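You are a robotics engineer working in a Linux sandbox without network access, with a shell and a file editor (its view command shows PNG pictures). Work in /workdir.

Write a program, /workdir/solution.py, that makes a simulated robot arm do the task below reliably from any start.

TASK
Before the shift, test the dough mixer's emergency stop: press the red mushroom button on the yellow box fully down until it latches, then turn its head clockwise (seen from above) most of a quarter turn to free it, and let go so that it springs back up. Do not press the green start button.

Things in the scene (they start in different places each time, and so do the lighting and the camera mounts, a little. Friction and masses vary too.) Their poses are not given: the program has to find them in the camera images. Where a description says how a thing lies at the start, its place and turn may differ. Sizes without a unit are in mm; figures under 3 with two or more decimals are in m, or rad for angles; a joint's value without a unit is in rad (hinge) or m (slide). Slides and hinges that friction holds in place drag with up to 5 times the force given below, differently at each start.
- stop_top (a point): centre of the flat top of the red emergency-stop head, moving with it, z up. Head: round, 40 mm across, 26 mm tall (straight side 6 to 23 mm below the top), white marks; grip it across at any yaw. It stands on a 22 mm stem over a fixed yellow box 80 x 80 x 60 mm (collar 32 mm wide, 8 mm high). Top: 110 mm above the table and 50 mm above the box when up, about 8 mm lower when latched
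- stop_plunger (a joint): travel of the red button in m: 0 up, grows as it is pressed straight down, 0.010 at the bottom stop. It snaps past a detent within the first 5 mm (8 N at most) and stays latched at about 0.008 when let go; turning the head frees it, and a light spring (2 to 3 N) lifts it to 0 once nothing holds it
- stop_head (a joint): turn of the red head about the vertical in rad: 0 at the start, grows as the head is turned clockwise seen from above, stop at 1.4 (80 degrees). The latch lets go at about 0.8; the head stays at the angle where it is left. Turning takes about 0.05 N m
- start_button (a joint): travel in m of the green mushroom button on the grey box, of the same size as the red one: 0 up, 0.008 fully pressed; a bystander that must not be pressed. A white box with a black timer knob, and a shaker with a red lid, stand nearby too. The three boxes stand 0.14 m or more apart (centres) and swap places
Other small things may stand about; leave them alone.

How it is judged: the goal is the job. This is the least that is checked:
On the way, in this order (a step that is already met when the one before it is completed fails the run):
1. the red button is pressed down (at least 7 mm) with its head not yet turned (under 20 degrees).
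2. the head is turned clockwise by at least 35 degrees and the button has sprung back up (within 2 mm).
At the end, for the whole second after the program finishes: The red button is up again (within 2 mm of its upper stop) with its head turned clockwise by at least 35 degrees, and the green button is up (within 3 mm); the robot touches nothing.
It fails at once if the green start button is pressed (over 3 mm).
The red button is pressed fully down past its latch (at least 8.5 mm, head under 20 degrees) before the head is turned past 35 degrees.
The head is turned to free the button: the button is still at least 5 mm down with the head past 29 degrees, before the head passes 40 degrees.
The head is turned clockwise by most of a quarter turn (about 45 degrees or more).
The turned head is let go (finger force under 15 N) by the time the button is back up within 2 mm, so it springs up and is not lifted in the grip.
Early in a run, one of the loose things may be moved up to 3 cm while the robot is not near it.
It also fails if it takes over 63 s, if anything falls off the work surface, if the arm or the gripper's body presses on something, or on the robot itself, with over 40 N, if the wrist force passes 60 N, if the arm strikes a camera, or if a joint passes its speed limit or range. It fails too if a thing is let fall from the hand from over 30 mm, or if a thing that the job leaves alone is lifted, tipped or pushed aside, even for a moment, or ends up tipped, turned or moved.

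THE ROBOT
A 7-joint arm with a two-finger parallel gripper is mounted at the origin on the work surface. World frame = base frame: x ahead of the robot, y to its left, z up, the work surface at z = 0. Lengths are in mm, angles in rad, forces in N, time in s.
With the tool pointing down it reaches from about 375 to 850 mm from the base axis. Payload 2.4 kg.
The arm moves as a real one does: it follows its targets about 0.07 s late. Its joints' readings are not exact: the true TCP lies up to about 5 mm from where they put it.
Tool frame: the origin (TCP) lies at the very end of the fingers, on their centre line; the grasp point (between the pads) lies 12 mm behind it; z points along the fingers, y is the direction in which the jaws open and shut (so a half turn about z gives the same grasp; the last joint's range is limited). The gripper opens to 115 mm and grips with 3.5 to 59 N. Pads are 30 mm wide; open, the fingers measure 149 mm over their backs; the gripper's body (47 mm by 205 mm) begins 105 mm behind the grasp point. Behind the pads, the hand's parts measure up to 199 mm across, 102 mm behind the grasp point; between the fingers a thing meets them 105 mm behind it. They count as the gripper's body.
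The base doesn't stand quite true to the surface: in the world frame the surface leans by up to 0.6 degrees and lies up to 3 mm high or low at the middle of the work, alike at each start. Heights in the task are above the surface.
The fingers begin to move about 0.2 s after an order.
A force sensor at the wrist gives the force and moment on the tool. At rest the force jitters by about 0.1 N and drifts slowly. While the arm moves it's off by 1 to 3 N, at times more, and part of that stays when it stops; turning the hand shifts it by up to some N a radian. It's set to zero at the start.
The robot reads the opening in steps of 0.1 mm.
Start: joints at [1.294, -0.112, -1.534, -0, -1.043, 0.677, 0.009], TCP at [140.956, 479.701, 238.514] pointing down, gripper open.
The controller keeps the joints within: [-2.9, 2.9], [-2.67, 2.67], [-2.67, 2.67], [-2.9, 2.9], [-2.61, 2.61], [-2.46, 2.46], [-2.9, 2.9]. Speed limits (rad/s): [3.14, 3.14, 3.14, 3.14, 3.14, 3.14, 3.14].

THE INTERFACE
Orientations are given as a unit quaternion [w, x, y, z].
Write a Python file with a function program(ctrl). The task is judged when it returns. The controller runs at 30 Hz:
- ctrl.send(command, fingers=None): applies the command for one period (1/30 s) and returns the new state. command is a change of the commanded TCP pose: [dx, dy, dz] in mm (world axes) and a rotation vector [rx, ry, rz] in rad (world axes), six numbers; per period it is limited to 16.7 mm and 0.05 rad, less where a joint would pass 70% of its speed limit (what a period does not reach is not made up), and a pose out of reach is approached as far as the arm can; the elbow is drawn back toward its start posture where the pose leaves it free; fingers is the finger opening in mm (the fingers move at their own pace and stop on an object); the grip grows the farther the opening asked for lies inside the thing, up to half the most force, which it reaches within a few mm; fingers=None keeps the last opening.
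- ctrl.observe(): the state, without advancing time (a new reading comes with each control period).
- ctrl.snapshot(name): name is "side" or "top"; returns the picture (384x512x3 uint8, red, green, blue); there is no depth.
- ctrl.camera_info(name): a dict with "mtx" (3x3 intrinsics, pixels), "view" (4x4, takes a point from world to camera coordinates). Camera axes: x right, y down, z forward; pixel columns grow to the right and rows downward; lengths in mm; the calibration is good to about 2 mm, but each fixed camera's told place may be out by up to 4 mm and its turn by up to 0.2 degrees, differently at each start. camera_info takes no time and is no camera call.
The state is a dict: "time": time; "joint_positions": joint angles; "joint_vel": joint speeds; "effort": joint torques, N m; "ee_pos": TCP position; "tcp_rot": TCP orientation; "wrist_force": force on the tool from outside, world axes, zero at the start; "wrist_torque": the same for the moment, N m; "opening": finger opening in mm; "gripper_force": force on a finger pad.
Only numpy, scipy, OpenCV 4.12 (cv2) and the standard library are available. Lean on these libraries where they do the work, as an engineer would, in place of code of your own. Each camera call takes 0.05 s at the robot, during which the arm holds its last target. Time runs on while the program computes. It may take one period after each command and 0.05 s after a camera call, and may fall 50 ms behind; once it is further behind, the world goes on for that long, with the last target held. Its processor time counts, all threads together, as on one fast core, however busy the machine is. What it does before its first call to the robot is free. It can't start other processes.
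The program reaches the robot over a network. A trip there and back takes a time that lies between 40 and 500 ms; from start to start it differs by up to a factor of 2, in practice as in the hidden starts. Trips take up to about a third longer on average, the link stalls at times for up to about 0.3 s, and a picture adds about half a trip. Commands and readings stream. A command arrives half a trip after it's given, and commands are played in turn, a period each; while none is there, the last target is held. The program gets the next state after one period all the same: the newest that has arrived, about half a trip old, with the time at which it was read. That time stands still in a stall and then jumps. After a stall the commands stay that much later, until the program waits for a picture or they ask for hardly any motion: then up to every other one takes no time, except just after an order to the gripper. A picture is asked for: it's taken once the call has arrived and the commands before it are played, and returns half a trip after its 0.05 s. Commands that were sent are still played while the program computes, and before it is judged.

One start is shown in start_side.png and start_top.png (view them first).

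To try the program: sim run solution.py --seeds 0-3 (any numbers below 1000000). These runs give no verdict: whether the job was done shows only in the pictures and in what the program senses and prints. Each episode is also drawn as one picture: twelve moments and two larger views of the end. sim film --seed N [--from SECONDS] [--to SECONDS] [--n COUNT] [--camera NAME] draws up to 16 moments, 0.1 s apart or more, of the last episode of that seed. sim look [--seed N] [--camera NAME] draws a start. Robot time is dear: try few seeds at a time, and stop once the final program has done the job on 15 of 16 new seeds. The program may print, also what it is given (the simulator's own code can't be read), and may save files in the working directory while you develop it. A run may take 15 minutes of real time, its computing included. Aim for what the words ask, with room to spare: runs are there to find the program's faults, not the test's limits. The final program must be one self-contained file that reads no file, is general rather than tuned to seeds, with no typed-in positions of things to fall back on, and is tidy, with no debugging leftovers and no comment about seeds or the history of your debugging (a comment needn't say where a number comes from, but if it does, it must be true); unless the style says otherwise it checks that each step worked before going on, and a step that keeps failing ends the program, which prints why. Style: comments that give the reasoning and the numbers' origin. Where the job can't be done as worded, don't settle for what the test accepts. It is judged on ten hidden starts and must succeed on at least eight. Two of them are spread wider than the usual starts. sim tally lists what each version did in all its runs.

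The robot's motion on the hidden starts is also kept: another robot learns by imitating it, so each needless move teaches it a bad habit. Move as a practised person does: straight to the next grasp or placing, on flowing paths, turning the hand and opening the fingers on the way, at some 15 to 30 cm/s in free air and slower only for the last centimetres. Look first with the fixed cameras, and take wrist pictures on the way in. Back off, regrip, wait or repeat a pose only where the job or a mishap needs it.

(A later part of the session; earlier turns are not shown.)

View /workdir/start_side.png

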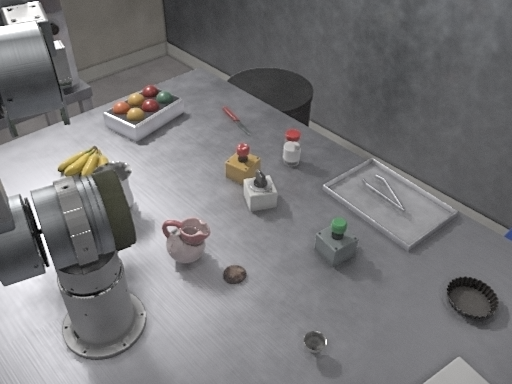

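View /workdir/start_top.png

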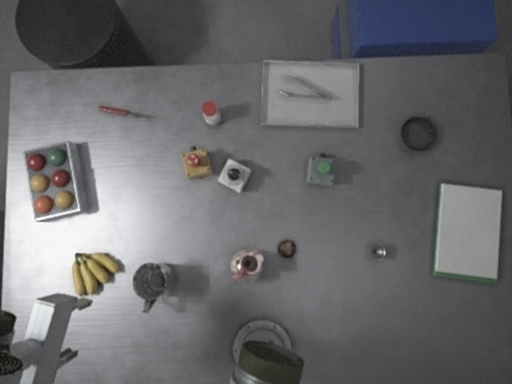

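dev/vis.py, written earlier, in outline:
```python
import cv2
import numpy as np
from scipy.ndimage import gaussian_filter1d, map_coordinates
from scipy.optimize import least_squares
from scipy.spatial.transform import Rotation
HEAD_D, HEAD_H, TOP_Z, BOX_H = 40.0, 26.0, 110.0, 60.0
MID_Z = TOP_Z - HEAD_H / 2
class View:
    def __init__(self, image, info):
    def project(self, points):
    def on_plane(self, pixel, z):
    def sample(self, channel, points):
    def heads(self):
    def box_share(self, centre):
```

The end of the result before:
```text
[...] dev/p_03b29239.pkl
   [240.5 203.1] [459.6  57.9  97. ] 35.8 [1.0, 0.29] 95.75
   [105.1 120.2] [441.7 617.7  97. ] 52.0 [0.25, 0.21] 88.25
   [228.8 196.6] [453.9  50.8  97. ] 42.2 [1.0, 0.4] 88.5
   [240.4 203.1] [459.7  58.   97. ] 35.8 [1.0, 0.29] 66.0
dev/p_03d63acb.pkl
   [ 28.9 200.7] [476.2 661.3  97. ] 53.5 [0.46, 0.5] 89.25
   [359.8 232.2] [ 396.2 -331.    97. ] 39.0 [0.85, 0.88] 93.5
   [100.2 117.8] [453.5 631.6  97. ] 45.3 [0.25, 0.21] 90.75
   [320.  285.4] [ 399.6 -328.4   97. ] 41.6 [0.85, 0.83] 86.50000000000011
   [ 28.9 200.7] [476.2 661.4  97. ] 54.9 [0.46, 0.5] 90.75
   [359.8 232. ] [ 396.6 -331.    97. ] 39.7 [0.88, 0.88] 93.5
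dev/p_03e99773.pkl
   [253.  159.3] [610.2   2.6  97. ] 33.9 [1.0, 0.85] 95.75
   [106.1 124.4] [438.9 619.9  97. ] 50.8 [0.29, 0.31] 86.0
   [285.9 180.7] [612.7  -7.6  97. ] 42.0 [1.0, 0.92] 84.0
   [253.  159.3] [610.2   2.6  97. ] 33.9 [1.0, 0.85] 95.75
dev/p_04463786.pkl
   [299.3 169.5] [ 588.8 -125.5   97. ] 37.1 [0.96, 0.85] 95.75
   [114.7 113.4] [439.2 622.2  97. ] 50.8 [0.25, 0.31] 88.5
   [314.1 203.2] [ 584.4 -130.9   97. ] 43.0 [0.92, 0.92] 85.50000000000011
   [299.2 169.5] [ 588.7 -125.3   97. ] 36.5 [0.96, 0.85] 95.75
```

```bash
cd /workdir; cat dev/vis.py > dev/e1.py; cat >> dev/e1.py <<'E'

import pickle
def locate(top, side):
    best=None
    for p,c,w in top.heads():
        for q,d,v in side.heads():
            if np.linalg.norm(c-d)<30:
                s=top.box_share(c)+side.box_share(d)
                if best is None or s>best[0]: best=(s,p,q,c,d)
    s,p,q,c,d=best
    f=lambda x:np.r_[(top.project(x)-p)*3/3.,(side.project(x)-q)*2.5/3.,(x[2]-MID_Z)/3]
    x=least_squares(f,c).x
    print('top',c,'side',d,'fit',x)
    return x
def program(ctrl):
    np.set_printoptions(precision=2,suppress=True,linewidth=200)
    log=[];pics={}
    def snap(n,k):
        im=ctrl.snapshot(n); pics[k]=(im,ctrl.camera_info(n)); return View(*pics[k])
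    top=snap('top','t0');side=snap('side','s0')
    c=locate(top,side)
    st=ctrl.observe(); print(st)
    P=np.array([140.956,479.701,238.514]); 
    q=st['tcp_rot']; R0=Rotation.from_quat([*q[1:],q[0]]); y=R0.as_matrix()[:,1]; yaw=np.arctan2(y[1],y[0])
    S={'p':P.copy(),'yaw':yaw,'st':st,'ph':''}
    def step(p,yw=None,f=None):
        yw=S['yaw'] if yw is None else yw
        st=ctrl.send([*(p-S['p']),0,0,yw-S['yaw']],f); S.update(p=np.array(p),yaw=yw,st=st)
        log.append((S['ph'],S['p'],yw,f,st)); return st
    def move(p,T,yw=None,f=None):
        p0,y0=S['p'],S['yaw']; yw=y0 if yw is None else yw
        for u in np.linspace(0,1,int(T*30)+1)[1:]:
            s=u*u*(3-2*u); step(p0+(p-p0)*s,y0+(yw-y0)*s,f)
    def hold(n,f=None):
        for _ in range(n): step(S['p'],None,f)
    v=c[:2]-side.eye[:2]; y1=np.arctan2(v[1],v[0])+np.pi/2
    r0,a0=np.hypot(*P[:2]),np.arctan2(P[1],P[0]); r1,a1=np.hypot(*c[:2]),np.arctan2(c[1],c[0])
    S['ph']='go'
    T=max(1.5,abs(a1-a0)*500*1.5/300)
    for u in np.linspace(0,1,int(T*30)+1)[1:]:
        s=u*u*(3-2*u); r=r0+(r1-r0)*s;a=a0+(a1-a0)*s
        step(np.array([r*np.cos(a),r*np.sin(a),P[2]]),yaw+(y1-yaw)*s,0)
    move(np.r_[c[:2],140],0.8); S['ph']='hold'; hold(20)
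    off=S['p']-S['st']['ee_pos']; print('off',off,S['st'])
    snap('side','hover')
    S['ph']='press'; f0=S['st']['wrist_force'].copy()
    while S['st']['wrist_force'][2]-f0[2]<14 and S['p'][2]-off[2]>85:
        step(S['p']+[0,0,-0.25 if S['p'][2]-off[2]<120 else -0.7])
    hold(15); zb=S['st']['ee_pos'][2]
    S['ph']='lift'; move(np.r_[S['p'][:2],zb+off[2]+7],0.6); hold(10); S['ph']='open'; hold(25,70); snap('side','latched')
    S['ph']='down'; move(np.r_[S['p'][:2],zb+off[2]+2-23],0.7); hold(12); snap('side','around')
    S['ph']='close'
    for o in np.arange(60,37,-0.5):
        st=step(S['p'],None,o)
    hold(20)
    S['ph']='turn'
    for k in range(100):
        f=S['st']['wrist_force']-f0
        if np.linalg.norm(f)>35: break
        step(S['p'],S['yaw']-1.25/100)
    hold(12)
    S['ph']='rel'; hold(20,70)
    move(S['p']+[0,0,100],0.8); hold(5); snap('side','end')
    pickle.dump((c,log,pics),open('/workdir/dev/log.pk','wb'))
E
sim run dev/e1.py --seeds 0
cat > dev/show.py <<'E'
import pickle,numpy as np,sys
from scipy.spatial.transform import Rotation
np.set_printoptions(precision=1,suppress=True,linewidth=200,floatmode='fixed')
c,log,pics=pickle.load(open(sys.argv[1],'rb'))
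for i,(ph,p,y,f,s) in enumerate(log):
    if i%int(sys.argv[2]): continue
    q=s['tcp_rot'];M=Rotation.from_quat([*q[1:],q[0]]).as_matrix()
    print(i,ph,'%.2f'%s['time'],p,s['ee_pos'],'yaw %.2f %.2f'%(y,np.arctan2(M[1,1],M[0,1])),M[:2,2]*57.3,s['wrist_force'],'tz %.2f'%s['wrist_torque'][2],f,'%.1f %.1f'%(s['opening'],s['gripper_force']))
E
python3 dev/show.py dev/log.pk 3
```

```text
seed 0: ran (22.55 s)
  peaks (forces smoothed over 0.04 s; joint_speed as a share of its limit): {'wrist_N': 22.52, 'joint_speed': 0.2}
  printed:
    top [507.17 404.35  97.  ] side [497.84 398.34  97.  ] fit [505.26 404.75  95.31]
    {'time': 0.7083, 'joint_positions': array([ 1.29, -0.11, -1.54,  0.  , -1.05,  0.68,  0.01]), 'joint_vel': array([-0.  , -0.01,  0.01, -0.  ,  0.  , -0.  , -0.  ]), 'effort': array([  0.15, -33.7 ,  39.07,  -1.67,   2.77,   0.11,   0.  ]), 'ee_pos': array([138.67, 474.06, 229.84]), 'tcp_rot': array([-0.01, -0.6 ,  0.8 , -0.01]), 'wrist_force': array([-0.62, -0.28, -0.34]), 'wrist_torque': array([ 0.  ,  0.01, -0.01]), 'gripper_force': 0.0, 'opening': 115.328}
    off [-0.47  0.16  0.3 ] {'time': 3.675, 'joint_positions': array([ 0.68,  0.33, -1.28, -0.  , -0.83,  0.7 , -0.31]), 'joint_vel': array([ 0.  ,  0.01, -0.01,  0.  , -0.  ,  0.  ,  0.  ]), 'effort': array([  9.21, -50.81,  38.91,  -4.13,   3.37,  -1.38,  -0.3 ]), 'ee_pos': array([505.74, 404.58, 139.7 ]), 'tcp_rot': array([ 0.  , -0.47,  0.88,  0.  ]), 'wrist_force': array([ 0.57, -0.38, -0.31]), 'wrist_torque': array([-0.03, -0.01,  0.  ]), 'gripper_force': 0.0, 'opening': 0.408}
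seed 0 drawn, picture: /workdir/pics/film_7_0.png
1 run
0 go 0.74 [141.4 479.8 238.5] [138.7 474.1 229.9] yaw 2.86 2.86 [-0.4 -1.0] [-0.2 -0.0 -0.5] tz -0.00 0 115.3 0.0
3 go 0.85 [148.4 480.9 238.5] [138.6 473.8 229.5] yaw 2.85 2.86 [-0.4 -1.0] [-0.2 -0.4 -0.7] tz 0.01 0 115.3 0.0
6 go 0.95 [162.9 482.8 238.5] [138.7 474.0 229.8] yaw 2.84 2.86 [-0.4 -1.0] [-0.2 -0.3 -0.5] tz 0.01 0 115.3 0.0
9 go 1.05 [184.0 484.8 238.5] [138.6 473.9 229.6] yaw 2.82 2.86 [-0.4 -1.0] [-0.3 -0.1 -0.8] tz 0.01 0 115.3 0.0
12 go 1.14 [210.7 486.1 238.5] [143.0 475.5 231.7] yaw 2.80 2.85 [-0.4 -0.8] [-1.4  0.2 -0.8] tz 0.01 0 115.3 0.0
15 go 1.24 [242.0 485.7 238.5] [158.0 480.9 235.6] yaw 2.77 2.84 [-0.2 -0.2] [-2.1  1.1 -0.3] tz -0.00 0 109.5 0.0
18 go 1.34 [276.6 483.0 238.5] [179.1 483.6 236.5] yaw 2.74 2.82 [-0.2 -0.2] [-1.7  1.0 -2.4] tz 0.00 0 97.9 0.0
21 go 1.44 [313.3 477.7 238.5] [205.0 484.8 235.9] yaw 2.71 2.80 [-0.2 -0.2] [-0.5 -1.8 -0.8] tz -0.00 0 85.5 0.0
24 go 1.55 [350.5 469.5 238.5] [238.5 484.7 235.5] yaw 2.68 2.77 [-0.2 -0.2] [-0.8  1.6  0.1] tz 0.01 0 72.1 0.0
27 go 1.65 [386.7 459.0 238.5] [273.1 482.2 235.2] yaw 2.65 2.74 [-0.2 -0.2] [0.3 1.4 1.7] tz 0.02 0 59.7 0.0
30 go 1.75 [420.4 446.7 238.5] [309.7 477.0 234.8] yaw 2.63 2.71 [-0.3 -0.2] [-0.1  1.7 -0.9] tz 0.00 0 47.3 0.0
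33 go 1.84 [450.3 433.9 238.5] [343.9 469.7 234.4] yaw 2.60 2.69 [-0.3 -0.3] [ 1.3  0.1 -0.9] tz -0.00 0 36.0 0.0
36 go 1.94 [474.8 421.8 238.5] [380.5 459.4 234.0] yaw 2.58 2.66 [-0.3 -0.3] [ 3.2 -0.4 -1.1] tz -0.00 0 23.5 0.0
39 go 2.05 [492.8 412.0 238.5] [417.5 446.1 233.6] yaw 2.57 2.63 [-0.3 -0.3] [3.5 0.4 0.1] tz 0.00 0 10.2 0.0
42 go 2.14 [503.2 406.0 238.5] [445.3 434.1 233.2] yaw 2.56 2.61 [-0.4 -0.3] [-0.4  1.2 -0.0] tz -0.00 0 1.8 0.0
45 go 2.24 [505.3 404.7 238.0] [470.7 421.6 232.9] yaw 2.56 2.59 [-0.4 -0.3] [ 2.1 -1.7 -0.1] tz 0.01 None 0.4 0.0
48 go 2.34 [505.3 404.7 231.2] [489.9 411.1 232.6] yaw 2.56 2.57 [-0.4 -0.3] [ 2.3  0.3 -0.6] tz 0.00 None 0.4 0.0
51 go 2.44 [505.3 404.7 218.3] [501.5 404.6 233.5] yaw 2.56 2.56 [-0.4 -0.3] [ 1.7 -0.1 -1.7] tz 0.00 None 0.4 0.0
54 go 2.55 [505.3 404.7 201.5] [505.2 403.9 235.9] yaw 2.56 2.56 [-0.2 -0.1] [ 1.3 -0.9 -0.2] tz 0.01 None 0.4 0.0
57 go 2.65 [505.3 404.7 183.1] [505.9 405.3 233.9] yaw 2.56 2.56 [0.0 0.1] [ 1.1 -0.3  1.3] tz 0.01 None 0.4 0.0
60 go 2.75 [505.3 404.7 165.5] [506.5 405.4 221.0] yaw 2.56 2.56 [0.1 0.1] [ 2.1  1.2 -1.5] tz -0.00 None 0.4 0.0
63 go 2.85 [505.3 404.7 151.0] [505.3 404.3 203.6] yaw 2.56 2.56 [-0.0  0.0] [ 1.3 -2.0  0.7] tz 0.00 None 0.4 0.0
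66 go 2.94 [505.3 404.7 141.9] [505.5 404.8 186.5] yaw 2.56 2.56 [0.0 0.1] [ 2.1  0.9 -0.6] tz 0.00 None 0.4 0.0
69 hold 3.05 [505.3 404.7 140.0] [504.9 403.9 165.7] yaw 2.56 2.56 [-0.1 -0.0] [ 0.7 -1.9  0.6] tz 0.00 None 0.4 0.0
72 hold 3.14 [505.3 404.7 140.0] [504.4 404.0 151.3] yaw 2.56 2.56 [-0.2 -0.1] [ 0.7 -0.1 -1.0] tz -0.01 None 0.4 0.0
75 hold 3.24 [505.3 404.7 140.0] [504.6 403.6 141.3] yaw 2.56 2.56 [-0.2 -0.1] [ 1.4 -0.9 -1.0] tz 0.00 None 0.4 0.0
78 hold 3.34 [505.3 404.7 140.0] [504.6 403.9 138.6] yaw 2.56 2.56 [-0.1 -0.1] [ 0.5 -0.7 -1.5] tz 0.01 None 0.4 0.0
81 hold 3.45 [505.3 404.7 140.0] [506.0 404.6 140.0] yaw 2.56 2.56 [0.1 0.0] [ 1.1 -0.2  0.4] tz 0.01 None 0.4 0.0
84 hold 3.54 [505.3 404.7 140.0] [505.0 404.2 138.8] yaw 2.56 2.56 [-0.1 -0.1] [ 0.4 -0.5 -1.5] tz 0.02 None 0.4 0.0
87 hold 3.64 [505.3 404.7 140.0] [505.9 404.6 139.9] yaw 2.56 2.56 [0.0 0.0] [ 0.8 -0.5 -0.4] tz 0.01 None 0.4 0.0
90 press 4.17 [505.3 404.7 138.6] [505.2 404.8 139.1] yaw 2.56 2.56 [-0.0 -0.0] [ 0.6 -0.4 -0.7] tz 0.02 None 0.4 0.0
93 press 4.28 [505.3 404.7 136.5] [505.3 404.8 139.5] yaw 2.56 2.56 [0.0 0.0] [ 1.0 -0.3 -0.1] tz -0.01 None 0.4 0.0
96 press 4.37 [505.3 404.7 134.4] [505.0 404.6 139.2] yaw 2.56 2.56 [-0.0 -0.0] [ 0.5 -0.3 -1.0] tz 0.01 None 0.4 0.0
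99 press 4.47 [505.3 404.7 132.3] [505.5 405.0 139.4] yaw 2.56 2.56 [0.0 0.0] [ 0.9  0.1 -1.0] tz 0.01 None 0.4 0.0
102 press 4.57 [505.3 404.7 130.2] [506.2 405.6 139.3] yaw 2.56 2.56 [0.2 0.1] [ 1.0 -0.4 -0.7] tz 0.01 None 0.4 0.0
105 press 4.67 [505.3 404.7 128.1] [506.6 405.9 137.9] yaw 2.56 2.56 [0.2 0.2] [ 0.9 -0.9 -0.2] tz 0.01 None 0.4 0.0
108 press 4.77 [505.3 404.7 126.0] [505.2 404.8 134.3] yaw 2.56 2.56 [0.0 0.0] [ 0.0 -1.5 -0.4] tz 0.01 None 0.4 0.0
111 press 4.87 [505.3 404.7 123.9] [504.9 404.5 130.9] yaw 2.56 2.56 [-0.0 -0.0] [ 1.1 -0.8 -0.4] tz -0.00 None 0.4 0.0
114 press 4.97 [505.3 404.7 121.8] [505.2 404.7 128.7] yaw 2.56 2.56 [-0.0 -0.0] [ 1.0 -0.3 -0.2] tz 0.01 None 0.4 0.0
117 press 5.07 [505.3 404.7 119.7] [505.2 404.7 126.5] yaw 2.56 2.56 [-0.0 -0.0] [ 1.0 -0.8 -1.1] tz 0.00 None 0.4 0.0
120 press 5.17 [505.3 404.7 119.0] [505.2 404.7 124.2] yaw 2.56 2.56 [-0.0 -0.0] [ 0.3 -1.4 -1.1] tz 0.00 None 0.4 0.0
123 press 5.27 [505.3 404.7 118.2] [505.2 404.8 122.1] yaw 2.56 2.56 [-0.0 -0.0] [ 1.2 -1.2 -0.3] tz 0.02 None 0.4 0.0
126 press 5.38 [505.3 404.7 117.5] [505.2 404.7 119.8] yaw 2.56 2.56 [-0.0 -0.0] [ 0.8 -0.1 -0.5] tz 0.00 None 0.4 0.0
129 press 5.47 [505.3 404.7 116.7] [504.9 404.5 118.7] yaw 2.56 2.56 [-0.0 -0.0] [ 0.6 -0.6 -0.5] tz -0.00 None 0.4 0.0
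132 press 5.57 [505.3 404.7 116.0] [505.4 404.9 118.4] yaw 2.56 2.56 [0.0 0.0] [ 0.7 -0.7 -0.1] tz 0.00 None 0.4 0.0
135 press 5.67 [505.3 404.7 115.2] [505.3 404.9 117.7] yaw 2.56 2.56 [0.0 0.0] [ 1.1 -0.4  0.0] tz 0.02 None 0.4 0.0
138 press 5.78 [505.3 404.7 114.5] [505.2 404.8 116.8] yaw 2.56 2.56 [0.0 0.0] [ 0.9 -0.7 -0.2] tz 0.00 None 0.4 0.0
141 press 5.88 [505.3 404.7 113.7] [505.3 404.8 116.0] yaw 2.56 2.56 [0.0 0.0] [ 1.0 -0.6 -0.2] tz 0.01 None 0.4 0.0
144 press 5.97 [505.3 404.7 113.0] [505.3 404.8 115.3] yaw 2.56 2.56 [0.0 0.0] [ 1.3 -0.6  0.0] tz 0.02 None 0.4 0.0
147 press 6.07 [505.3 404.7 112.2] [505.3 404.8 114.5] yaw 2.56 2.56 [0.0 0.0] [ 0.9 -0.1 -0.2] tz 0.01 None 0.4 0.0
150 press 6.17 [505.3 404.7 111.5] [505.2 404.8 113.8] yaw 2.56 2.56 [ 0.0 -0.0] [ 0.6 -0.4 -0.2] tz 0.01 None 0.4 0.0
153 press 6.28 [505.3 404.7 110.7] [505.2 404.8 113.0] yaw 2.56 2.56 [-0.0 -0.0] [ 0.6 -0.4 -0.4] tz -0.00 None 0.4 0.0
156 press 6.37 [505.3 404.7 110.0] [505.2 404.8 112.3] yaw 2.56 2.56 [ 0.0 -0.0] [ 0.7 -0.5 -0.5] tz 0.01 None 0.4 0.0
159 press 6.47 [505.3 404.7 109.2] [505.2 404.8 111.5] yaw 2.56 2.56 [-0.0 -0.0] [ 0.6 -0.5 -0.3] tz 0.01 None 0.4 0.0
162 press 6.57 [505.3 404.7 108.5] [505.2 404.8 110.8] yaw 2.56 2.56 [ 0.0 -0.0] [ 0.5 -0.8 -0.6] tz -0.00 None 0.4 0.0
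165 press 6.67 [505.3 404.7 107.7] [505.2 404.8 110.0] yaw 2.56 2.56 [ 0.0 -0.0] [ 1.2 -0.4 -0.4] tz 0.00 None 0.4 0.0
168 press 6.78 [505.3 404.7 107.0] [505.2 404.8 109.2] yaw 2.56 2.56 [-0.0 -0.0] [ 0.7 -0.4 -0.5] tz 0.01 None 0.4 0.0
171 press 6.87 [505.3 404.7 106.2] [505.2 404.8 108.5] yaw 2.56 2.56 [ 0.0 -0.0] [ 0.8 -0.2 -0.1] tz 0.00 None 0.4 0.0
174 press 6.97 [505.3 404.7 105.5] [505.3 404.8 107.8] yaw 2.56 2.56 [ 0.0 -0.0] [ 0.6 -0.3 -0.3] tz 0.00 None 0.4 0.0
177 press 7.08 [505.3 404.7 104.7] [505.2 404.8 107.0] yaw 2.56 2.56 [-0.0 -0.0] [ 0.7 -0.3 -0.2] tz 0.01 None 0.4 0.0
180 press 7.17 [505.3 404.7 104.0] [505.3 404.8 106.3] yaw 2.56 2.56 [ 0.0 -0.0] [ 0.5 -0.2  1.1] tz 0.01 None 0.4 0.8
183 press 7.28 [505.3 404.7 103.2] [505.3 404.8 106.0] yaw 2.56 2.56 [0.0 0.0] [ 0.5 -0.6  1.2] tz -0.01 None 0.4 0.8
186 press 7.38 [505.3 404.7 102.5] [505.3 404.8 105.6] yaw 2.56 2.56 [0.0 0.0] [ 0.1 -0.9  3.9] tz -0.02 None 0.4 2.1
189 press 7.47 [505.3 404.7 101.7] [505.3 404.8 105.2] yaw 2.56 2.56 [0.0 0.0] [-0.7 -1.1  6.0] tz -0.02 None 0.4 3.1
192 press 7.57 [505.3 404.7 101.0] [505.2 404.8 104.4] yaw 2.56 2.56 [0.0 0.0] [-0.2 -0.9  4.9] tz -0.03 None 0.4 2.7
195 press 7.67 [505.3 404.7 100.2] [505.2 404.8 103.0] yaw 2.56 2.56 [-0.0 -0.0] [-0.4 -0.7  3.3] tz -0.01 None 0.4 1.9
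198 press 7.78 [505.3 404.7  99.5] [505.2 404.8 101.7] yaw 2.56 2.56 [-0.0 -0.0] [ 0.2 -0.4  2.3] tz -0.00 None 0.4 1.4
201 press 7.88 [505.3 404.7  98.7] [505.2 404.7 100.6] yaw 2.56 2.56 [-0.0 -0.0] [ 0.5 -0.1  1.8] tz 0.00 None 0.4 1.1
204 press 7.97 [505.3 404.7  98.0] [505.2 404.7  99.8] yaw 2.56 2.56 [-0.0 -0.0] [ 0.2 -0.6  1.0] tz -0.01 None 0.4 0.7
207 press 8.07 [505.3 404.7  97.2] [505.1 404.7  99.1] yaw 2.56 2.56 [-0.0 -0.0] [ 0.5 -0.1  0.5] tz -0.00 None 0.4 0.4
210 press 8.17 [505.3 404.7  96.5] [505.2 404.8  98.3] yaw 2.56 2.56 [-0.0 -0.0] [ 0.6 -0.3 -0.2] tz 0.00 None 0.4 0.0
213 press 8.27 [505.3 404.7  95.7] [505.3 404.8  98.1] yaw 2.56 2.56 [0.0 0.0] [ 0.6 -0.5  1.2] tz 0.00 None 0.4 0.7
216 press 8.37 [505.3 404.7  95.0] [505.4 404.8  97.7] yaw 2.56 2.56 [0.0 0.0] [ 0.3 -1.2  2.2] tz -0.01 None 0.4 1.3
219 press 8.47 [505.3 404.7  94.2] [505.4 404.8  96.9] yaw 2.56 2.56 [0.0 0.0] [ 0.1 -0.9  2.4] tz -0.01 None 0.4 1.3
222 press 8.57 [505.3 404.7  93.5] [505.5 404.9  96.4] yaw 2.56 2.56 [0.0 0.0] [ 0.1 -0.9  3.4] tz -0.01 None 0.4 1.7
225 press 8.68 [505.3 404.7  92.7] [505.6 404.9  96.3] yaw 2.56 2.56 [0.0 0.0] [-0.4 -1.7  8.0] tz -0.01 None 0.4 4.3
228 press 8.77 [505.3 404.7  92.0] [505.7 404.9  96.2] yaw 2.56 2.56 [0.1 0.0] [-0.5 -1.8 10.0] tz -0.03 None 0.4 5.2
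231 press 8.87 [505.3 404.7  91.2] [505.8 404.9  96.2] yaw 2.56 2.56 [0.1 0.0] [-1.3 -2.2 12.8] tz -0.03 None 0.4 6.7
234 press 8.97 [505.3 404.7  90.7] [505.9 405.0  96.1] yaw 2.56 2.56 [0.1 0.0] [-1.6 -2.9 15.8] tz -0.03 None 0.4 8.0
237 press 9.07 [505.3 404.7  90.7] [506.1 405.0  96.0] yaw 2.56 2.56 [0.1 0.0] [-2.2 -2.9 18.2] tz -0.04 None 0.4 9.2
240 press 9.17 [505.3 404.7  90.7] [506.2 405.0  96.0] yaw 2.56 2.56 [0.1 0.0] [-2.7 -3.2 20.5] tz -0.05 None 0.4 10.4
243 press 9.27 [505.3 404.7  90.7] [506.2 405.1  96.0] yaw 2.56 2.56 [0.1 0.0] [-2.8 -3.3 22.1] tz -0.05 None 0.4 11.2
246 press 9.37 [505.3 404.7  90.7] [506.2 405.1  96.0] yaw 2.56 2.56 [0.1 0.0] [-2.9 -3.4 22.0] tz -0.05 None 0.4 11.2
249 lift 9.47 [505.3 404.7  90.8] [506.2 405.1  96.0] yaw 2.56 2.56 [0.1 0.0] [-3.0 -3.4 22.1] tz -0.05 None 0.4 11.2
252 lift 9.57 [505.3 404.7  92.3] [506.2 405.1  96.0] yaw 2.56 2.56 [0.1 0.0] [-3.0 -3.4 22.2] tz -0.04 None 0.4 11.2
255 lift 9.67 [505.3 404.7  94.9] [506.2 405.1  96.0] yaw 2.56 2.56 [0.1 0.0] [-3.2 -3.5 22.1] tz -0.06 None 0.4 11.2
258 lift 9.78 [505.3 404.7  98.0] [506.2 405.1  96.0] yaw 2.56 2.56 [0.1 0.0] [-3.1 -3.5 22.2] tz -0.06 None 0.4 11.2
261 lift 9.88 [505.3 404.7 100.9] [506.2 405.1  96.0] yaw 2.56 2.56 [0.1 0.0] [-3.1 -3.4 22.1] tz -0.05 None 0.4 11.2
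264 lift 9.97 [505.3 404.7 102.8] [506.2 405.1  96.0] yaw 2.56 2.56 [0.1 0.0] [-3.2 -3.5 21.9] tz -0.05 None 0.4 11.2
267 lift 10.07 [505.3 404.7 103.3] [506.1 405.0  96.0] yaw 2.56 2.56 [0.1 0.0] [-2.3 -2.7 17.8] tz -0.05 None 0.4 9.2
270 lift 10.17 [505.3 404.7 103.3] [505.7 404.9  96.2] yaw 2.56 2.56 [ 0.0 -0.0] [-1.1 -1.2 10.3] tz -0.03 None 0.4 5.3
273 lift 10.28 [505.3 404.7 103.3] [505.5 404.8  96.4] yaw 2.56 2.56 [-0.0 -0.1] [ 0.1 -0.8  3.9] tz -0.01 None 0.4 2.1
276 lift 10.38 [505.3 404.7 103.3] [505.3 404.6  96.6] yaw 2.56 2.56 [-0.1 -0.1] [ 1.2 -0.1  1.8] tz 0.02 None 0.4 1.3
279 open 10.47 [505.3 404.7 103.3] [505.1 404.4  98.7] yaw 2.56 2.56 [-0.1 -0.1] [ 1.5 -0.3  0.2] tz 0.01 70 0.4 0.0
282 open 10.57 [505.3 404.7 103.3] [504.5 403.9  99.8] yaw 2.56 2.56 [-0.1 -0.1] [ 0.6 -0.7 -0.5] tz 0.00 70 0.4 0.0
285 open 10.67 [505.3 404.7 103.3] [505.0 404.4 101.4] yaw 2.56 2.56 [-0.0 -0.1] [ 1.4 -0.8  0.3] tz 0.01 70 0.4 0.0
288 open 10.77 [505.3 404.7 103.3] [505.3 404.6 102.4] yaw 2.56 2.56 [ 0.0 -0.0] [ 0.6 -0.5 -0.1] tz 0.01 70 0.4 0.0
291 open 10.88 [505.3 404.7 103.3] [505.3 404.6 102.8] yaw 2.56 2.56 [ 0.0 -0.0] [ 0.8 -0.4 -0.3] tz -0.00 70 3.9 0.0
294 open 10.97 [505.3 404.7 103.3] [505.3 404.6 103.0] yaw 2.56 2.56 [ 0.0 -0.0] [ 0.8 -0.3 -0.4] tz -0.00 70 13.9 0.0
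297 open 11.07 [505.3 404.7 103.3] [505.3 404.6 103.1] yaw 2.56 2.56 [ 0.0 -0.0] [ 0.7 -0.3 -0.6] tz 0.01 70 27.1 0.0
300 open 11.17 [505.3 404.7 103.3] [505.4 404.6 103.2] yaw 2.56 2.56 [ 0.0 -0.0] [ 0.6 -0.3 -0.4] tz 0.00 70 38.5 0.0
303 down 11.69 [505.3 404.7 102.5] [505.3 404.6 103.3] yaw 2.56 2.56 [ 0.0 -0.0] [ 0.6 -0.4 -0.4] tz 0.00 None 70.0 0.0
306 down 11.80 [505.3 404.7  99.3] [505.4 404.7 103.3] yaw 2.56 2.56 [ 0.0 -0.0] [ 0.9 -0.3 -0.4] tz 0.00 None 70.0 0.0
309 down 11.90 [505.3 404.7  94.2] [505.3 404.6 103.3] yaw 2.56 2.56 [ 0.0 -0.0] [ 0.8 -0.4 -0.6] tz 0.00 None 70.0 0.0
312 down 11.99 [505.3 404.7  88.3] [505.3 404.6 103.3] yaw 2.56 2.56 [ 0.0 -0.0] [ 0.8 -0.3 -0.4] tz -0.00 None 70.0 0.0
315 down 12.10 [505.3 404.7  82.5] [505.4 404.7 103.3] yaw 2.56 2.56 [ 0.0 -0.0] [ 0.5 -0.6 -0.6] tz 0.01 None 70.0 0.0
318 down 12.19 [505.3 404.7  77.9] [506.8 405.8 101.5] yaw 2.56 2.56 [0.3 0.2] [ 0.9 -0.9  0.7] tz 0.02 None 70.0 0.0
321 down 12.29 [505.3 404.7  75.4] [506.3 405.5  93.5] yaw 2.56 2.56 [0.2 0.1] [ 0.9  0.1 -0.8] tz 0.02 None 70.0 0.0
324 down 12.39 [505.3 404.7  75.3] [504.8 404.2  84.5] yaw 2.56 2.56 [-0.0 -0.1] [-0.2  0.2 -1.5] tz -0.00 None 70.0 0.0
327 down 12.50 [505.3 404.7  75.3] [504.9 404.3  78.3] yaw 2.56 2.56 [-0.0 -0.1] [ 0.8  0.4 -0.8] tz 0.01 None 70.0 0.0
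330 down 12.60 [505.3 404.7  75.3] [504.9 404.3  75.4] yaw 2.56 2.56 [-0.0 -0.1] [ 1.2  0.2 -0.4] tz 0.01 None 70.0 0.0
333 down 12.69 [505.3 404.7  75.3] [505.1 404.4  75.2] yaw 2.56 2.56 [-0.0 -0.0] [ 0.6 -0.6 -0.5] tz 0.01 None 70.0 0.0
336 close 13.21 [505.3 404.7  75.3] [505.5 404.7  75.4] yaw 2.56 2.56 [ 0.0 -0.0] [ 1.1 -0.5 -0.1] tz 0.01 59.5 70.0 0.0
339 close 13.31 [505.3 404.7  75.3] [505.3 404.6  75.2] yaw 2.56 2.56 [ 0.0 -0.0] [ 0.9 -0.6 -0.6] tz 0.01 58.0 70.0 0.0
342 close 13.41 [505.3 404.7  75.3] [505.4 404.9  75.4] yaw 2.56 2.56 [0.0 0.0] [ 0.8 -0.6 -0.3] tz 0.01 56.5 70.0 0.0
345 close 13.51 [505.3 404.7  75.3] [505.3 404.9  75.2] yaw 2.56 2.56 [0.0 0.0] [ 0.6 -0.3 -0.5] tz -0.00 55.0 70.0 0.0
348 close 13.61 [505.3 404.7  75.3] [505.5 405.0  75.4] yaw 2.56 2.56 [0.0 0.0] [ 0.8 -0.3 -0.3] tz 0.01 53.5 69.5 0.0
351 close 13.72 [505.3 404.7  75.3] [505.3 404.9  75.2] yaw 2.56 2.56 [0.0 0.0] [ 0.6 -0.4 -0.5] tz 0.00 52.0 60.9 0.0
354 close 13.81 [505.3 404.7  75.3] [505.4 405.0  75.4] yaw 2.56 2.56 [0.0 0.0] [ 0.6 -0.5 -0.3] tz 0.01 50.5 57.9 0.0
357 close 13.92 [505.3 404.7  75.3] [505.4 404.9  75.3] yaw 2.56 2.56 [0.0 0.0] [ 0.6 -0.5 -0.5] tz -0.00 49.0 56.2 0.0
360 close 14.01 [505.3 404.7  75.3] [505.4 405.0  75.3] yaw 2.56 2.56 [0.0 0.0] [ 0.6 -0.3 -0.2] tz 0.00 47.5 54.7 0.0
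363 close 14.11 [505.3 404.7  75.3] [505.4 404.9  75.3] yaw 2.56 2.56 [0.0 0.0] [ 0.8 -0.3 -0.3] tz 0.01 46.0 53.2 0.0
366 close 14.22 [505.3 404.7  75.3] [505.4 405.0  75.3] yaw 2.56 2.56 [0.0 0.0] [ 0.8 -0.4 -0.3] tz -0.00 44.5 51.5 0.0
369 close 14.31 [505.3 404.7  75.3] [505.4 404.9  75.3] yaw 2.56 2.56 [0.0 0.0] [ 0.7 -0.4 -0.3] tz -0.01 43.0 50.2 0.0
372 close 14.41 [505.3 404.7  75.3] [505.4 404.9  75.3] yaw 2.56 2.56 [0.0 0.0] [ 0.7 -0.4 -0.3] tz 0.00 41.5 48.7 0.0
375 close 14.52 [505.3 404.7  75.3] [505.4 404.9  75.3] yaw 2.56 2.56 [0.0 0.0] [ 0.7 -0.3 -0.3] tz 0.00 40.0 47.1 0.0
378 close 14.61 [505.3 404.7  75.3] [505.4 404.9  75.3] yaw 2.56 2.56 [0.0 0.0] [ 0.7 -0.5 -0.3] tz 0.01 38.5 45.7 0.0
381 close 14.72 [505.3 404.7  75.3] [505.9 404.7  75.3] yaw 2.56 2.56 [0.1 0.0] [ 1.8 -1.8 -0.4] tz 0.00 None 44.1 0.7
384 close 14.81 [505.3 404.7  75.3] [506.2 404.6  75.4] yaw 2.56 2.56 [0.1 0.0] [ 3.1 -2.3 -0.0] tz 0.02 None 42.7 1.5
387 close 14.91 [505.3 404.7  75.3] [506.7 404.3  75.5] yaw 2.56 2.56 [0.2 0.0] [ 3.8 -3.7 -0.3] tz 0.02 None 41.2 2.3
390 close 15.01 [505.3 404.7  75.3] [507.1 404.1  75.5] yaw 2.56 2.56 [ 0.2 -0.0] [ 5.0 -4.7 -0.0] tz 0.02 None 39.7 3.4
393 close 15.11 [505.3 404.7  75.3] [507.2 404.0  75.5] yaw 2.56 2.56 [ 0.2 -0.0] [ 5.6 -4.7 -0.2] tz 0.04 None 39.2 29.5
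396 close 15.21 [505.3 404.7  75.3] [507.2 404.0  75.5] yaw 2.56 2.56 [ 0.2 -0.0] [ 5.4 -4.8 -0.1] tz 0.04 None 39.2 29.5
399 close 15.32 [505.3 404.7  75.3] [507.2 404.0  75.5] yaw 2.56 2.56 [ 0.2 -0.0] [ 5.5 -4.8  0.0] tz 0.04 None 39.2 29.5
402 turn 15.42 [505.3 404.7  75.3] [507.2 404.0  75.5] yaw 2.54 2.56 [ 0.2 -0.0] [ 5.2 -4.9 -0.0] tz 0.03 None 39.2 29.5
405 turn 15.51 [505.3 404.7  75.3] [507.2 404.0  75.5] yaw 2.50 2.56 [ 0.2 -0.0] [ 5.5 -4.9 -0.1] tz 0.04 None 39.2 29.5
408 turn 15.61 [505.3 404.7  75.3] [507.2 404.0  75.5] yaw 2.46 2.56 [ 0.2 -0.0] [ 5.4 -4.9 -0.1] tz 0.03 None 39.2 29.5
411 turn 15.71 [505.3 404.7  75.3] [507.3 404.0  75.6] yaw 2.42 2.54 [ 0.2 -0.0] [ 6.4 -4.9  0.6] tz 0.19 None 39.2 29.5
414 turn 15.81 [505.3 404.7  75.3] [507.4 404.0  75.6] yaw 2.39 2.50 [ 0.2 -0.0] [ 6.1 -5.2  0.0] tz 0.19 None 39.2 29.5
417 turn 15.91 [505.3 404.7  75.3] [507.5 403.9  75.5] yaw 2.35 2.47 [ 0.2 -0.0] [ 7.0 -5.0 -0.9] tz 0.20 None 39.2 29.5
420 turn 16.02 [505.3 404.7  75.3] [507.6 403.8  75.5] yaw 2.31 2.43 [ 0.2 -0.0] [ 6.6 -6.4 -0.6] tz 0.19 None 39.2 29.5
423 turn 16.11 [505.3 404.7  75.3] [507.7 403.7  75.4] yaw 2.27 2.39 [ 0.3 -0.0] [ 7.5 -6.5  0.9] tz 0.18 None 39.2 29.5
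426 turn 16.22 [505.3 404.7  75.3] [507.8 403.6  75.5] yaw 2.24 2.35 [ 0.3 -0.0] [ 7.9 -7.4  0.5] tz 0.19 None 39.2 29.5
429 turn 16.32 [505.3 404.7  75.3] [508.0 403.5  75.5] yaw 2.20 2.31 [ 0.3 -0.0] [ 8.3 -7.4  0.9] tz 0.20 None 39.2 29.5
432 turn 16.41 [505.3 404.7  75.3] [508.0 403.5  75.5] yaw 2.16 2.28 [ 0.3 -0.1] [ 7.7 -8.5  1.5] tz 0.19 None 39.2 29.5
435 turn 16.52 [505.3 404.7  75.3] [508.1 403.3  75.5] yaw 2.12 2.24 [ 0.3 -0.1] [ 8.8 -7.5  1.4] tz 0.20 None 39.2 29.5
438 turn 16.62 [505.3 404.7  75.3] [508.2 403.2  75.5] yaw 2.09 2.20 [ 0.3 -0.1] [ 9.1 -9.0  0.4] tz 0.21 None 39.2 29.5
441 turn 16.72 [505.3 404.7  75.3] [508.2 403.1  75.5] yaw 2.05 2.16 [ 0.3 -0.1] [ 9.3 -8.0  0.5] tz 0.22 None 39.2 29.5
444 turn 16.81 [505.3 404.7  75.3] [508.3 403.0  75.5] yaw 2.01 2.13 [ 0.3 -0.1] [ 9.9 -9.0  1.0] tz 0.21 None 39.2 29.5
447 turn 16.92 [505.3 404.7  75.3] [508.4 402.9  75.5] yaw 1.97 2.09 [ 0.3 -0.1] [10.0 -9.8  0.4] tz 0.21 None 39.2 29.5
450 turn 17.02 [505.3 404.7  75.3] [508.5 402.7  75.5] yaw 1.94 2.05 [ 0.3 -0.1] [  9.9 -10.2   1.6] tz 0.20 None 39.2 29.5
453 turn 17.11 [505.3 404.7  75.3] [508.5 402.6  75.5] yaw 1.90 2.02 [ 0.3 -0.1] [10.2 -9.9  2.7] tz 0.20 None 39.2 29.5
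456 turn 17.21 [505.3 404.7  75.3] [508.6 402.5  75.5] yaw 1.86 1.98 [ 0.3 -0.1] [ 10.5 -11.0   0.8] tz 0.20 None 39.2 29.5
459 turn 17.31 [505.3 404.7  75.3] [508.6 402.4  75.5] yaw 1.82 1.94 [ 0.3 -0.2] [  9.8 -11.1   1.0] tz 0.22 None 39.2 29.5
462 turn 17.41 [505.3 404.7  75.3] [508.6 402.3  75.5] yaw 1.79 1.90 [ 0.3 -0.2] [ 10.6 -11.5   0.5] tz 0.23 None 39.2 29.5
465 turn 17.52 [505.3 404.7  75.3] [508.7 402.1  75.5] yaw 1.75 1.86 [ 0.3 -0.2] [ 11.0 -11.1   0.1] tz 0.23 None 39.2 29.5
468 turn 17.61 [505.3 404.7  75.3] [508.7 402.0  75.5] yaw 1.71 1.83 [ 0.3 -0.2] [ 11.1 -11.4   0.9] tz 0.22 None 39.2 29.5
471 turn 17.71 [505.3 404.7  75.3] [508.8 401.9  75.6] yaw 1.67 1.79 [ 0.3 -0.2] [  9.9 -12.6   1.8] tz 0.22 None 39.2 29.5
474 turn 17.81 [505.3 404.7  75.3] [508.8 401.8  75.6] yaw 1.64 1.75 [ 0.3 -0.2] [ 10.9 -13.2   2.3] tz 0.21 None 39.2 29.5
477 turn 17.92 [505.3 404.7  75.3] [508.8 401.6  75.6] yaw 1.60 1.71 [ 0.3 -0.2] [ 11.5 -12.6   2.0] tz 0.23 None 39.2 29.5
480 turn 18.02 [505.3 404.7  75.3] [508.8 401.5  75.6] yaw 1.56 1.68 [ 0.3 -0.3] [ 10.6 -13.3   1.9] tz 0.23 None 39.2 29.5
483 turn 18.12 [505.3 404.7  75.3] [508.8 401.4  75.5] yaw 1.52 1.64 [ 0.3 -0.3] [ 11.5 -13.8   2.0] tz 0.23 None 39.2 29.5
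486 turn 18.22 [505.3 404.7  75.3] [508.8 401.3  75.5] yaw 1.49 1.60 [ 0.3 -0.3] [ 10.9 -15.3   2.1] tz 0.23 None 39.2 29.5
489 turn 18.32 [505.3 404.7  75.3] [508.8 401.2  75.5] yaw 1.45 1.56 [ 0.3 -0.3] [ 11.7 -14.6   2.3] tz 0.24 None 39.2 29.5
492 turn 18.41 [505.3 404.7  75.3] [508.8 401.1  75.5] yaw 1.41 1.53 [ 0.3 -0.3] [ 11.3 -15.2   2.8] tz 0.24 None 39.2 29.5
495 turn 18.51 [505.3 404.7  75.3] [508.8 400.9  75.5] yaw 1.37 1.49 [ 0.3 -0.3] [ 11.4 -15.2   2.1] tz 0.23 None 39.2 29.5
498 turn 18.61 [505.3 404.7  75.3] [508.8 400.8  75.5] yaw 1.34 1.45 [ 0.3 -0.3] [ 11.4 -15.0   2.0] tz 0.23 None 39.2 29.5
501 turn 18.72 [505.3 404.7  75.3] [508.7 400.7  75.5] yaw 1.31 1.41 [ 0.3 -0.3] [ 11.8 -16.0   2.3] tz 0.23 None 39.2 29.5
504 turn 18.82 [505.3 404.7  75.3] [508.7 400.6  75.4] yaw 1.31 1.37 [ 0.3 -0.4] [ 11.5 -15.1   2.4] tz 0.24 None 39.2 29.5
507 turn 18.91 [505.3 404.7  75.3] [508.7 400.5  75.4] yaw 1.31 1.34 [ 0.3 -0.4] [ 12.2 -17.0   2.2] tz 0.24 None 39.2 29.5
510 turn 19.01 [505.3 404.7  75.3] [508.7 400.4  75.4] yaw 1.31 1.31 [ 0.3 -0.4] [ 11.5 -17.5   1.8] tz 0.23 None 39.2 29.5
513 rel 19.12 [505.3 404.7  75.3] [508.7 400.4  75.4] yaw 1.31 1.31 [ 0.3 -0.4] [ 11.7 -17.2   2.4] tz 0.24 70 39.2 29.5
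516 rel 19.21 [505.3 404.7  75.3] [508.7 400.4  75.4] yaw 1.31 1.31 [ 0.3 -0.4] [ 11.7 -17.2   2.1] tz 0.23 70 39.2 29.5
519 rel 19.31 [505.3 404.7  75.3] [508.7 400.4  75.4] yaw 1.31 1.31 [ 0.3 -0.4] [ 11.8 -17.2   2.2] tz 0.24 70 39.2 29.5
522 rel 19.41 [505.3 404.7  75.3] [508.7 400.4  75.4] yaw 1.31 1.31 [ 0.3 -0.4] [ 11.7 -17.1   2.3] tz 0.23 70 39.2 29.5
525 rel 19.52 [505.3 404.7  75.3] [508.7 400.4  75.4] yaw 1.31 1.31 [ 0.3 -0.4] [ 11.7 -17.1   2.3] tz 0.24 70 39.2 29.5
528 rel 19.62 [505.3 404.7  75.3] [505.6 403.3  75.0] yaw 1.31 1.31 [ 0.0 -0.2] [ 3.5 -6.5  1.0] tz 0.08 70 46.0 1.3
531 rel 19.71 [505.3 404.7  75.3] [504.9 405.2  75.0] yaw 1.31 1.31 [-0.0  0.0] [ 2.2 -4.2 -0.2] tz 0.05 70 56.7 0.0
534 rel 19.82 [505.3 404.7  77.2] [504.8 405.2  74.9] yaw 1.31 1.31 [-0.0  0.0] [ 2.1 -4.2 -0.1] tz 0.04 None 67.9 0.0
537 rel 19.92 [505.3 404.7  86.5] [505.3 404.8  75.0] yaw 1.31 1.31 [-0.0  0.0] [ 3.2 -4.8 -0.2] tz 0.04 None 69.8 0.0
540 rel 20.02 [505.3 404.7 101.2] [504.7 405.3  74.9] yaw 1.31 1.31 [-0.0  0.0] [ 2.4 -3.5 -0.8] tz 0.06 None 69.9 0.0
543 rel 20.12 [505.3 404.7 119.0] [505.2 404.6  75.0] yaw 1.31 1.31 [-0.0  0.0] [ 3.7 -4.4 -0.4] tz 0.04 None 70.0 0.0
546 rel 20.22 [505.3 404.7 137.6] [501.7 402.9  78.2] yaw 1.31 1.31 [-0.5 -0.3] [ 0.9 -4.4 -2.3] tz 0.04 None 70.0 0.0
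549 rel 20.31 [505.3 404.7 154.7] [502.8 402.8  93.1] yaw 1.31 1.31 [-0.4 -0.3] [ 3.4 -3.5 -2.3] tz 0.06 None 70.0 0.0
552 rel 20.41 [505.3 404.7 167.9] [505.3 405.7 115.8] yaw 1.31 1.31 [-0.0  0.1] [ 2.8 -2.8 -0.1] tz 0.05 None 70.0 0.0
555 rel 20.51 [505.3 404.7 174.8] [505.9 405.5 136.3] yaw 1.31 1.31 [0.1 0.1] [ 1.6 -5.0 -0.5] tz 0.05 None 70.0 0.0
558 rel 20.62 [505.3 404.7 175.3] [505.6 405.7 155.4] yaw 1.31 1.31 [0.1 0.1] [ 3.6 -4.2 -0.7] tz 0.05 None 70.0 0.0
561 rel 20.71 [505.3 404.7 175.3] [505.9 405.6 168.0] yaw 1.31 1.31 [0.1 0.1] [ 3.3 -4.7 -1.2] tz 0.04 None 70.0 0.0
```

View /workdir/pics/film_7_0.png

```bash
cd /workdir; cat > dev/pp.py <<'E'
import pickle,sys
from vis import *
rows=[]
for f in sys.argv[1:]:
    c,log,pics=pickle.load(open(f,'rb'))
    out=[]
    s0=View(*pics['s0']); cc=min(s0.heads(),key=lambda h:np.linalg.norm(h[1]-c))[1]
    for k,(im,i) in pics.items():
        if k=='t0': continue
        v=View(im,i); u,w=v.project(cc).astype(int)
        print(k,v.rim_height(cc)[0],v.rim_height(cc)[1][::6].round())
        im=cv2.copyMakeBorder(im,60,60,60,60,0)
        out.append(cv2.resize(im[w+10:w+90,u+25:u+95],None,fx=5,fy=5,interpolation=0))
    rows.append(np.hstack(out))
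cv2.imwrite('dev/m.png',np.vstack(rows)[...,::-1])
E
python3 dev/pp.py dev/log.pk
```

View /workdir/dev/m.png

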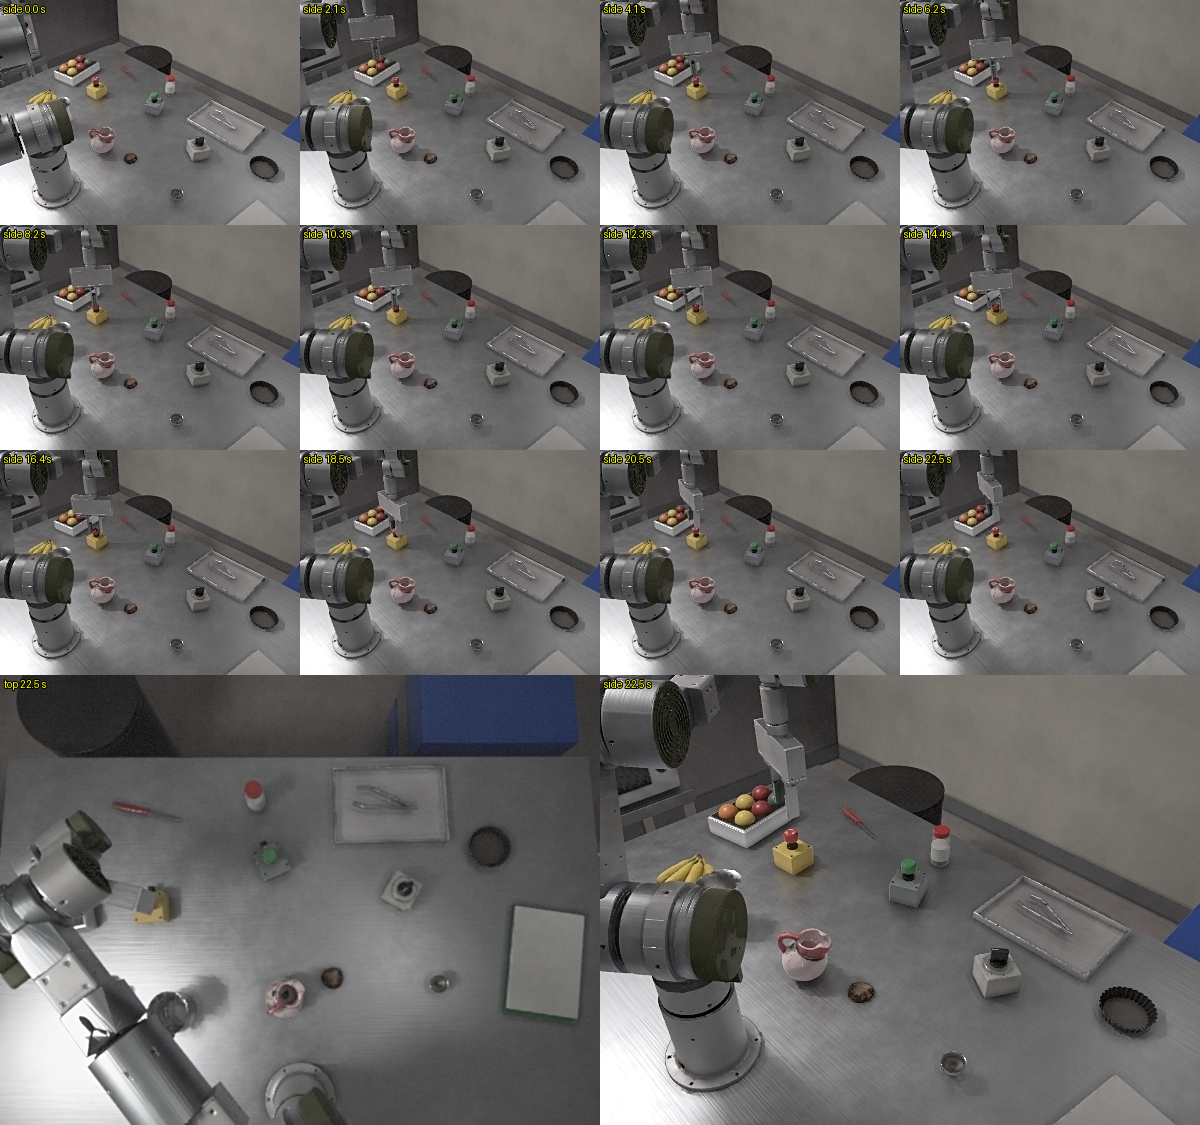

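```text
s0 83.75 [ 53.  53.  46.  39.  45.  54.  60.  64.  67.  73.  80.  91. 108. 125.
 131. 135. 137. 140. 143. 143.]
hover 83.75 [ 47.  46.  39.  32.  39.  48.  55.  57.  59.  65.  73.  84. 101. 117.
 122. 125. 127. 130. 133. 134.]
latched 73.0 [ 37.  37.  33.  31.  49.  72.  93. 105. 117. 118. 119. 120. 122. 124.
 124. 123. 122. 122. 121. 122.]
around 73.0 [ 32.  30.  28.  27.  45.  67.  87. 100. 111. 114. 117. 119. 121. 122.
 122. 121. 120. 118. 117. 117.]
end 83.75 [ 48.  49.  44.  40.  45.  52.  56.  59.  61.  68.  77.  89. 107. 124.
 129. 131. 132. 133. 135. 137.]
```

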